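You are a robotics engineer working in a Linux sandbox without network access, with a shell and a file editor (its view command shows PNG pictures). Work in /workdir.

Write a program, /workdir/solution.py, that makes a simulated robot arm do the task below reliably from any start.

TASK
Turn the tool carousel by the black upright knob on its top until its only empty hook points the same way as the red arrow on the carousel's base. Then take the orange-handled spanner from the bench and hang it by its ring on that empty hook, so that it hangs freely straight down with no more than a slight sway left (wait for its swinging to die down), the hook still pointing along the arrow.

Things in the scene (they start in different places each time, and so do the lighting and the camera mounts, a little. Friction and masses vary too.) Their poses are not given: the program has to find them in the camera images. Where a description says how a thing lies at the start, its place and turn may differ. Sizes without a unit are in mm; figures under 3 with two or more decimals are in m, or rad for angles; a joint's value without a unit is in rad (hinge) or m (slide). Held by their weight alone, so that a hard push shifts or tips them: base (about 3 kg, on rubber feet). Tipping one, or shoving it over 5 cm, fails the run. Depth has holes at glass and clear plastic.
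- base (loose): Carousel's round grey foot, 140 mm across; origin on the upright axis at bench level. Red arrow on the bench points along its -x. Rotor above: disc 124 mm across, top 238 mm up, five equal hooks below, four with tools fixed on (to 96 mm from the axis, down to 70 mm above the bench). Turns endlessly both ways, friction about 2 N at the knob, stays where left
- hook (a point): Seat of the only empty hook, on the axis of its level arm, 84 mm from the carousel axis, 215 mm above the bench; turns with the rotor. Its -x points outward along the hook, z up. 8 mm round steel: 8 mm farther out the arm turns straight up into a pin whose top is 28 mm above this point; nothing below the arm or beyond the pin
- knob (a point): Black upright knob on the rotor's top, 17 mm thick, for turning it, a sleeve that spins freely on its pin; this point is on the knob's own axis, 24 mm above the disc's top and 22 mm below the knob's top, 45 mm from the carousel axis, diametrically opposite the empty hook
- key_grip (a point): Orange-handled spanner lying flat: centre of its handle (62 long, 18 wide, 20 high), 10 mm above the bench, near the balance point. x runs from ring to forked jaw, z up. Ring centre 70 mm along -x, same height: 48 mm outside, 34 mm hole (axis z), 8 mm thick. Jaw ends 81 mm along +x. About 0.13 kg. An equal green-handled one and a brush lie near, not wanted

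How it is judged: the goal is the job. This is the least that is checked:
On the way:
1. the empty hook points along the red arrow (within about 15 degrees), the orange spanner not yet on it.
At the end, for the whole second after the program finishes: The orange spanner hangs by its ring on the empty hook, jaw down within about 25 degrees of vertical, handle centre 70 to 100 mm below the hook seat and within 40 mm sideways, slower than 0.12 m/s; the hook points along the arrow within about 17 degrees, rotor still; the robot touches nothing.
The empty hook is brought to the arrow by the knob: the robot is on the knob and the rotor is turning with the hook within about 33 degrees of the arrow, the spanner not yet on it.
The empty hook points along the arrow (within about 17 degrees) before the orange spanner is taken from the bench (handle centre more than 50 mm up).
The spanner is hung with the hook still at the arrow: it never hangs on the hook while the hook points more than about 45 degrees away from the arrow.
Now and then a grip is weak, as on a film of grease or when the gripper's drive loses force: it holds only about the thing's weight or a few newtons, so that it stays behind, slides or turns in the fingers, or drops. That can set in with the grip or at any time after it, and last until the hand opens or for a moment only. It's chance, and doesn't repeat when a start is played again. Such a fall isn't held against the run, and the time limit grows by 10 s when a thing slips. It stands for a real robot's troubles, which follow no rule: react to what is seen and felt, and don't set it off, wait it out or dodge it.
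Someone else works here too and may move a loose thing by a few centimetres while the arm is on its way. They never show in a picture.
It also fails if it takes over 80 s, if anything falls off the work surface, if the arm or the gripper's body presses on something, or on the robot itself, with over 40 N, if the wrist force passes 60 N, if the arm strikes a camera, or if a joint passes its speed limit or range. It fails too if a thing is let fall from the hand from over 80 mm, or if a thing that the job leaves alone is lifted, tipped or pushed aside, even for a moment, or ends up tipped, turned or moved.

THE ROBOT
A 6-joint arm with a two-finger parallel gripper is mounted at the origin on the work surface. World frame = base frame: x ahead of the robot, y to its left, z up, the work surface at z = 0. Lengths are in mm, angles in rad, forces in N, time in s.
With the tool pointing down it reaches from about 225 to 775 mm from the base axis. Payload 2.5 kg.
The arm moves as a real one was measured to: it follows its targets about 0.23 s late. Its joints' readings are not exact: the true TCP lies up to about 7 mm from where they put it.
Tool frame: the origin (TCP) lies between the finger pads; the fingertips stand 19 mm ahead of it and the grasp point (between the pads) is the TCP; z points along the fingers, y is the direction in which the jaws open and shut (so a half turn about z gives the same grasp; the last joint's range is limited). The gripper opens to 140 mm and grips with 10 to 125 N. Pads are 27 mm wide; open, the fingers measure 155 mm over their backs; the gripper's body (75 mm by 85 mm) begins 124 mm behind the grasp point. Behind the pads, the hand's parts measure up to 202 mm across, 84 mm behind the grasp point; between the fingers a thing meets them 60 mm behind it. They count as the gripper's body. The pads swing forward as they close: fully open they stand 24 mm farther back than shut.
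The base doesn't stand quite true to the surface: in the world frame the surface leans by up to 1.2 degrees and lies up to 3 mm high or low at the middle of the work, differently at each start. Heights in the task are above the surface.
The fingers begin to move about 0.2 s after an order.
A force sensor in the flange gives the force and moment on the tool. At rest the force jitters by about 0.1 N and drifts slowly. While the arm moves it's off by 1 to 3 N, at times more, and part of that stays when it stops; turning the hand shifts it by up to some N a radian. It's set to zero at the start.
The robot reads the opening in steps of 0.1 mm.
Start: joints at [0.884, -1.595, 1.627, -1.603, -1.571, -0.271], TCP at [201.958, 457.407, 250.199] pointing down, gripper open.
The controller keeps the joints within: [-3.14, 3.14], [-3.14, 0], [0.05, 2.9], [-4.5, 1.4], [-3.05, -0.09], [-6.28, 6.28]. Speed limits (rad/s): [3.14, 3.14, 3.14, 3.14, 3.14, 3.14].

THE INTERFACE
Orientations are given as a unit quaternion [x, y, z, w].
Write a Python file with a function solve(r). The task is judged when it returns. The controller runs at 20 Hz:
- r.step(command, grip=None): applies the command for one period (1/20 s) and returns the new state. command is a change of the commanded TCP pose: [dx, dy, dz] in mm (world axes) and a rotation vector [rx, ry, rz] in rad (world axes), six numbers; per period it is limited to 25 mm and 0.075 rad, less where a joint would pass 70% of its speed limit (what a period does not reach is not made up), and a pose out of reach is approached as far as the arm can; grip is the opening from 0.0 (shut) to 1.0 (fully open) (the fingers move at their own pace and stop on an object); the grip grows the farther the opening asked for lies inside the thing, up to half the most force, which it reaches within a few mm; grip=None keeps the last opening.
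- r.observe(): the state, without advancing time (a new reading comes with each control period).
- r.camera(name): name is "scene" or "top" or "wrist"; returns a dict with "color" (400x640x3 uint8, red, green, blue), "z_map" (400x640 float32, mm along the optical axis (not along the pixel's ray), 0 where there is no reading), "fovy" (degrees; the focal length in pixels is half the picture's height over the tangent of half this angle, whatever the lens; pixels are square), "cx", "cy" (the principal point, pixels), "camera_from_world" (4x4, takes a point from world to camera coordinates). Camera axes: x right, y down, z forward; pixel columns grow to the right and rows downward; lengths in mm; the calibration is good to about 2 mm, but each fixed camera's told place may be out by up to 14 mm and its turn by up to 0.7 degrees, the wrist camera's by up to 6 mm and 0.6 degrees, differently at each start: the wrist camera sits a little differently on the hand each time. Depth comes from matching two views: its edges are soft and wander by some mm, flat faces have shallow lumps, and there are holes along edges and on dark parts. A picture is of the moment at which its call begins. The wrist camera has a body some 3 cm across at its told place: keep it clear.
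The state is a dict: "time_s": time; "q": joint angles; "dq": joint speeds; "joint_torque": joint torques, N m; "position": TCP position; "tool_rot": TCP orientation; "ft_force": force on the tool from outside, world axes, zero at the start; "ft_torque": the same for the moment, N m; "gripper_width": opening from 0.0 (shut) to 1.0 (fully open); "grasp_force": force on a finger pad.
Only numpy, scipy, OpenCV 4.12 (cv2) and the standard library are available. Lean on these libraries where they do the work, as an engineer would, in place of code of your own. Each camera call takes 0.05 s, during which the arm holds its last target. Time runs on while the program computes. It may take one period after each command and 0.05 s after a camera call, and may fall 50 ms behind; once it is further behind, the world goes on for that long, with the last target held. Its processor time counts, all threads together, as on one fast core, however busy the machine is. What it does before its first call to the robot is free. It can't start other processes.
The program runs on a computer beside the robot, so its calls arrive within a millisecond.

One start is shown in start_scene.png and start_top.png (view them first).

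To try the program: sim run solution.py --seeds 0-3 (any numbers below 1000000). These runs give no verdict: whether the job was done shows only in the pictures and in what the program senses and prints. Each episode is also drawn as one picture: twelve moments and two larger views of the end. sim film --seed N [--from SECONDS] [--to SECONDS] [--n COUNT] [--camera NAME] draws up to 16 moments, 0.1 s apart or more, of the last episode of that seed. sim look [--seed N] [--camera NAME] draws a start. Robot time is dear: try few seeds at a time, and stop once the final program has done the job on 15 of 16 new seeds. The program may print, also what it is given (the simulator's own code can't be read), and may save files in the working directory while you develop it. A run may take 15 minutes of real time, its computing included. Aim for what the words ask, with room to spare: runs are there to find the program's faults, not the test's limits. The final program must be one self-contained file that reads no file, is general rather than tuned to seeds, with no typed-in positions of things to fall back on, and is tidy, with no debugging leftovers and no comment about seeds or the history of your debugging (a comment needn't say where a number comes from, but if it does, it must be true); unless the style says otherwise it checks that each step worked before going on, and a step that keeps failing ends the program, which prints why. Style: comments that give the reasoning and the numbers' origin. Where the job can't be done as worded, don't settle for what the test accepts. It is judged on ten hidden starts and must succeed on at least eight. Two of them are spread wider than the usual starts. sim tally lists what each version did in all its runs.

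View /workdir/start_scene.png

View /workdir/start_top.png

```bash
cd /workdir; ls -la; sim --help; sim run --help; sim film --help; sim look --help; nproc; python3 -c "import matplotlib; print(1)"
```

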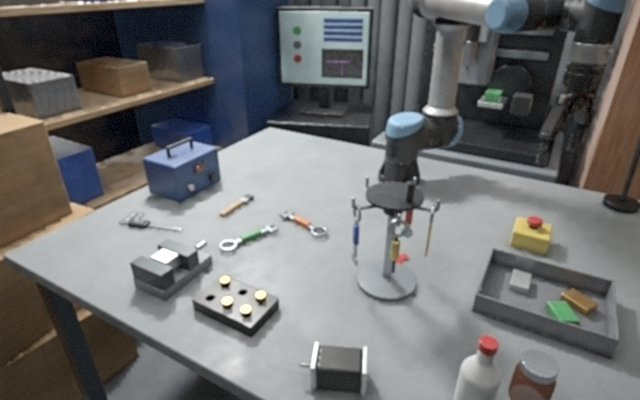

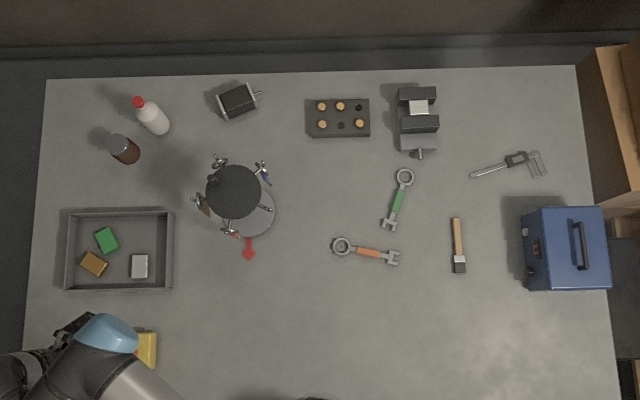

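```text
total 660
drwxr-xr-x  3 agent agent   4096 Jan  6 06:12 .
drwxr-xr-x 23 root  root    4096 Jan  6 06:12 ..
drwxr-xr-x  2 agent agent   4096 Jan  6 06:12 pics
-rw-r--r--  1 agent agent 347148 Jan  1  1970 start_scene.png
-rw-r--r--  1 agent agent 312259 Jan  1  1970 start_top.png
usage: sim [-h] {run,look,film,tally} ...

positional arguments:
  {run,look,film,tally}

options:
  -h, --help            show this help message and exit
usage: sim run [-h] [--seeds SEEDS] [--film] program

positional arguments:
  program

options:
  -h, --help     show this help message and exit
  --seeds SEEDS
  --film
usage: sim film [-h] [--seed SEED] [--from START] [--to STOP] [--n N]
                [--camera CAMERA]

options:
  -h, --help       show this help message and exit
  --seed SEED
  --from START
  --to STOP
  --n N
  --camera CAMERA
usage: sim look [-h] [--seed SEED] [--camera CAMERA]

options:
  -h, --help       show this help message and exit
  --seed SEED
  --camera CAMERA
4
Traceback (most recent call last):
  File "<string>", line 1, in <module>
    import matplotlib; print(1)
    ^^^^^^^^^^^^^^^^^
ModuleNotFoundError: No module named 'matplotlib'
```

```bash
cd /workdir; mkdir -p d; cat > dump.py <<'E'
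import pickle,numpy as np,os,glob
def solve(r):
    s=r.observe(); 
    o={'s':s}
    for n in ('scene','top','wrist'): o[n]=r.camera(n)
    o['top2']=r.camera('top')
    k=len(glob.glob('d/start*.pkl'))
    pickle.dump(o,open('d/start_%d_%d.pkl'%(k,os.getpid()),'wb'))
    np.set_printoptions(precision=3,suppress=True)
    print(k,s)
    for n in ('scene','top','wrist'):
        c=o[n];print(n,c['fovy'],c['cx'],c['cy']);print(np.linalg.inv(c['camera_from_world']))
E
sim run dump.py --seeds 0-5; ls d pics; sim tally
```

```text
seed 0: ran (1.64 s, 0.14 s of it while the program computed)
  peaks (forces smoothed over 0.04 s; joint_speed as a share of its limit): {'wrist_N': 0.02, 'joint_speed': 0.0}
  printed:
    0 {'time_s': 0.0, 'q': array([ 0.884, -1.595,  1.627, -1.603, -1.571, -0.271]), 'dq': array([ 0.001, -0.   , -0.002, -0.   , -0.002,  0.   ]), 'joint_torque': array([ -0.026, -22.711, -23.71 ,  -2.656,  -0.025,   0.006]), 'position': array([201.954, 457.387, 250.18 ]), 'tool_rot': array([ 0.838,  0.546, -0.   ,  0.   ]), 'ft_force': array([0., 0., 0.]), 'ft_torque': array([-0., -0.,  0.]), 'grasp_force': 0.0, 'gripper_width': 0.9996285714285713}
    scene 51.504523487081826 318.84521255918025 195.77350087230695
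    [[  -0.485    0.428   -0.762 1291.531]
     [   0.874    0.262   -0.409  398.12 ]
     [   0.024   -0.865   -0.502  687.636]
     [   0.       0.       0.       1.   ]]
    top 44.24606306437456 317.7219184409706 204.60579355437747
    [[  -0.013   -0.985    0.172  325.447]
     [  -1.       0.015    0.008  -51.119]
     [  -0.01    -0.172   -0.985 1297.055]
     [   0.       0.       0.       1.   ]]
    wrist 52.69312638266013 322.66270584476604 204.37344200699403
    [[  0.915  -0.395  -0.084 213.332]
     [ -0.404  -0.895  -0.188 526.554]
     [ -0.001   0.206  -0.979 454.437]
     [  0.      0.      0.      1.   ]]
seed 1: ran (1.7 s, 0.2 s of it while the program computed)
  peaks (forces smoothed over 0.04 s; joint_speed as a share of its limit): {'wrist_N': 0.02, 'joint_speed': 0.0}
  printed:
    2 {'time_s': 0.0, 'q': array([ 0.884, -1.594,  1.627, -1.604, -1.571, -0.271]), 'dq': array([-0.   ,  0.   , -0.001,  0.001,  0.001,  0.001]), 'joint_torque': array([ -0.454, -21.876, -23.747,  -2.691,  -0.017,   0.014]), 'position': array([201.959, 457.417, 250.195]), 'tool_rot': array([ 0.838,  0.546,  0.   , -0.   ]), 'ft_force': array([0., 0., 0.]), 'ft_torque': array([0.005, 0.003, 0.002]), 'grasp_force': 0.0, 'gripper_width': 0.9996285714285713}
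    scene 51.504523487081826 318.84521255918025 195.77350087230695
    [[  -0.462    0.409   -0.787 1307.92 ]
     [   0.887    0.23    -0.401  387.359]
     [   0.017   -0.883   -0.469  620.694]
     [   0.       0.       0.       1.   ]]
    top 44.24606306437456 317.7219184409706 204.60579355437747
    [[  -0.02    -0.986    0.165  319.313]
     [  -1.       0.021    0.005  -21.651]
     [  -0.008   -0.165   -0.986 1312.413]
     [   0.       0.       0.       1.   ]]
    wrist 52.69312638266013 322.66270584476604 204.37344200699403
    [[  0.915  -0.395  -0.084 213.329]
     [ -0.404  -0.895  -0.188 526.556]
     [ -0.001   0.206  -0.979 454.434]
     [  0.      0.      0.      1.   ]]
seed 2: ran (1.67 s, 0.17 s of it while the program computed)
  peaks (forces smoothed over 0.04 s; joint_speed as a share of its limit): {'wrist_N': 0.02, 'joint_speed': 0.0}
  printed:
    1 {'time_s': 0.0, 'q': array([ 0.884, -1.594,  1.627, -1.603, -1.571, -0.271]), 'dq': array([-0.   , -0.001,  0.001,  0.001,  0.001, -0.001]), 'joint_torque': array([  0.077, -22.941, -23.698,  -2.648,  -0.021,  -0.011]), 'position': array([201.939, 457.402, 250.18 ]), 'tool_rot': array([ 0.838,  0.546, -0.   ,  0.   ]), 'ft_force': array([0., 0., 0.]), 'ft_torque': array([-0.   ,  0.001,  0.001]), 'grasp_force': 0.0, 'gripper_width': 0.9996285714285713}
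    scene 51.504523487081826 318.84521255918025 195.77350087230695
    [[  -0.489    0.437   -0.755 1305.693]
     [   0.872    0.239   -0.426  409.159]
     [  -0.006   -0.867   -0.498  666.619]
     [   0.       0.       0.       1.   ]]
    top 44.24606306437456 317.7219184409706 204.60579355437747
    [[   0.013   -0.983    0.184  311.387]
     [  -1.      -0.015   -0.009  -28.314]
     [   0.012   -0.184   -0.983 1322.282]
     [   0.       0.       0.       1.   ]]
    wrist 52.69312638266013 322.66270584476604 204.37344200699403
    [[  0.915  -0.395  -0.084 213.329]
     [ -0.404  -0.895  -0.188 526.557]
     [ -0.001   0.206  -0.979 454.433]
     [  0.      0.      0.      1.   ]]
seed 3: ran (1.6 s, 0.1 s of it while the program computed)
  peaks (forces smoothed over 0.04 s; joint_speed as a share of its limit): {'wrist_N': 0.02, 'joint_speed': 0.0}
  printed:
    3 {'time_s': 0.0, 'q': array([ 0.884, -1.594,  1.627, -1.604, -1.571, -0.271]), 'dq': array([-0.001,  0.001, -0.001,  0.001, -0.001, -0.   ]), 'joint_torque': array([  0.53 , -23.14 , -23.689,  -2.622,   0.02 ,  -0.002]), 'position': array([201.94 , 457.421, 250.193]), 'tool_rot': array([ 0.838,  0.546, -0.   , -0.   ]), 'ft_force': array([0., 0., 0.]), 'ft_torque': array([-0.004,  0.001,  0.003]), 'grasp_force': 0.0, 'gripper_width': 0.9996285714285713}
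    scene 51.504523487081826 318.84521255918025 195.77350087230695
    [[  -0.483    0.452   -0.75  1296.599]
     [   0.875    0.235   -0.422  400.874]
     [  -0.014   -0.861   -0.509  676.002]
     [   0.       0.       0.       1.   ]]
    top 44.24606306437456 317.7219184409706 204.60579355437747
    [[   0.024   -0.986    0.167  301.945]
     [  -1.      -0.022    0.011  -33.856]
     [  -0.008   -0.167   -0.986 1316.405]
     [   0.       0.       0.       1.   ]]
    wrist 52.69312638266013 322.66270584476604 204.37344200699403
    [[  0.915  -0.395  -0.084 213.332]
     [ -0.404  -0.895  -0.188 526.556]
     [ -0.001   0.206  -0.979 454.435]
     [  0.      0.      0.      1.   ]]
seed 4: ran (1.5 s)
  peaks (forces smoothed over 0.04 s; joint_speed as a share of its limit): {'wrist_N': 0.04, 'joint_speed': 0.0}
  printed:
    5 {'time_s': 0.0, 'q': array([ 0.884, -1.594,  1.627, -1.603, -1.571, -0.271]), 'dq': array([-0.   ,  0.   , -0.   , -0.001, -0.   ,  0.   ]), 'joint_torque': array([ -0.322, -21.953, -23.758,  -2.686,  -0.036,  -0.008]), 'position': array([201.941, 457.404, 250.185]), 'tool_rot': array([ 0.838,  0.546, -0.   ,  0.   ]), 'ft_force': array([0., 0., 0.]), 'ft_torque': array([ 0.001, -0.001,  0.006]), 'grasp_force': 0.0, 'gripper_width': 0.9996285714285713}
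    scene 51.504523487081826 318.84521255918025 195.77350087230695
    [[  -0.472    0.406   -0.783 1314.368]
     [   0.882    0.214   -0.42   429.718]
     [  -0.004   -0.889   -0.459  658.599]
     [   0.       0.       0.       1.   ]]
    top 44.24606306437456 317.7219184409706 204.60579355437747
    [[   0.006   -0.985    0.171  315.712]
     [  -1.      -0.004    0.012  -32.723]
     [  -0.011   -0.171   -0.985 1314.481]
     [   0.       0.       0.       1.   ]]
    wrist 52.69312638266013 322.66270584476604 204.37344200699403
    [[  0.915  -0.395  -0.084 213.327]
     [ -0.404  -0.895  -0.188 526.556]
     [ -0.001   0.206  -0.979 454.434]
     [  0.      0.      0.      1.   ]]
seed 5: ran (1.5 s)
  peaks (forces smoothed over 0.04 s; joint_speed as a share of its limit): {'wrist_N': 0.03, 'joint_speed': 0.0}
  printed:
    4 {'time_s': 0.0, 'q': array([ 0.884, -1.595,  1.627, -1.604, -1.571, -0.271]), 'dq': array([ 0.   ,  0.001, -0.001, -0.001,  0.   ,  0.   ]), 'joint_torque': array([ -0.036, -22.984, -23.715,  -2.634,  -0.049,   0.007]), 'position': array([201.949, 457.42 , 250.202]), 'tool_rot': array([ 0.838,  0.546,  0.   , -0.   ]), 'ft_force': array([0., 0., 0.]), 'ft_torque': array([-0.006, -0.002, -0.   ]), 'grasp_force': 0.0, 'gripper_width': 0.9996285714285713}
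    scene 51.504523487081826 318.84521255918025 195.77350087230695
    [[  -0.502    0.406   -0.763 1301.679]
     [   0.864    0.271   -0.424  387.156]
     [   0.034   -0.873   -0.487  669.065]
     [   0.       0.       0.       1.   ]]
    top 44.24606306437456 317.7219184409706 204.60579355437747
    [[  -0.021   -0.985    0.17   312.183]
     [  -1.       0.021   -0.003  -36.176]
     [  -0.001   -0.17    -0.985 1298.377]
     [   0.       0.       0.       1.   ]]
    wrist 52.69312638266013 322.66270584476604 204.37344200699403
    [[  0.915  -0.395  -0.084 213.332]
     [ -0.404  -0.895  -0.188 526.556]
     [ -0.001   0.206  -0.979 454.435]
     [  0.      0.      0.      1.   ]]
6 run
d:
start_0_912.pkl
start_1_917.pkl
start_2_918.pkl
start_3_916.pkl
start_4_1598.pkl
start_5_1595.pkl

pics:
version 1, dump.py: 6 runs, on seeds 0-5; peak wrist force 0 N, highest fall 0 mm, largest shift of a thing to be left alone 0 mm
The program as it stands hasn't run.
```

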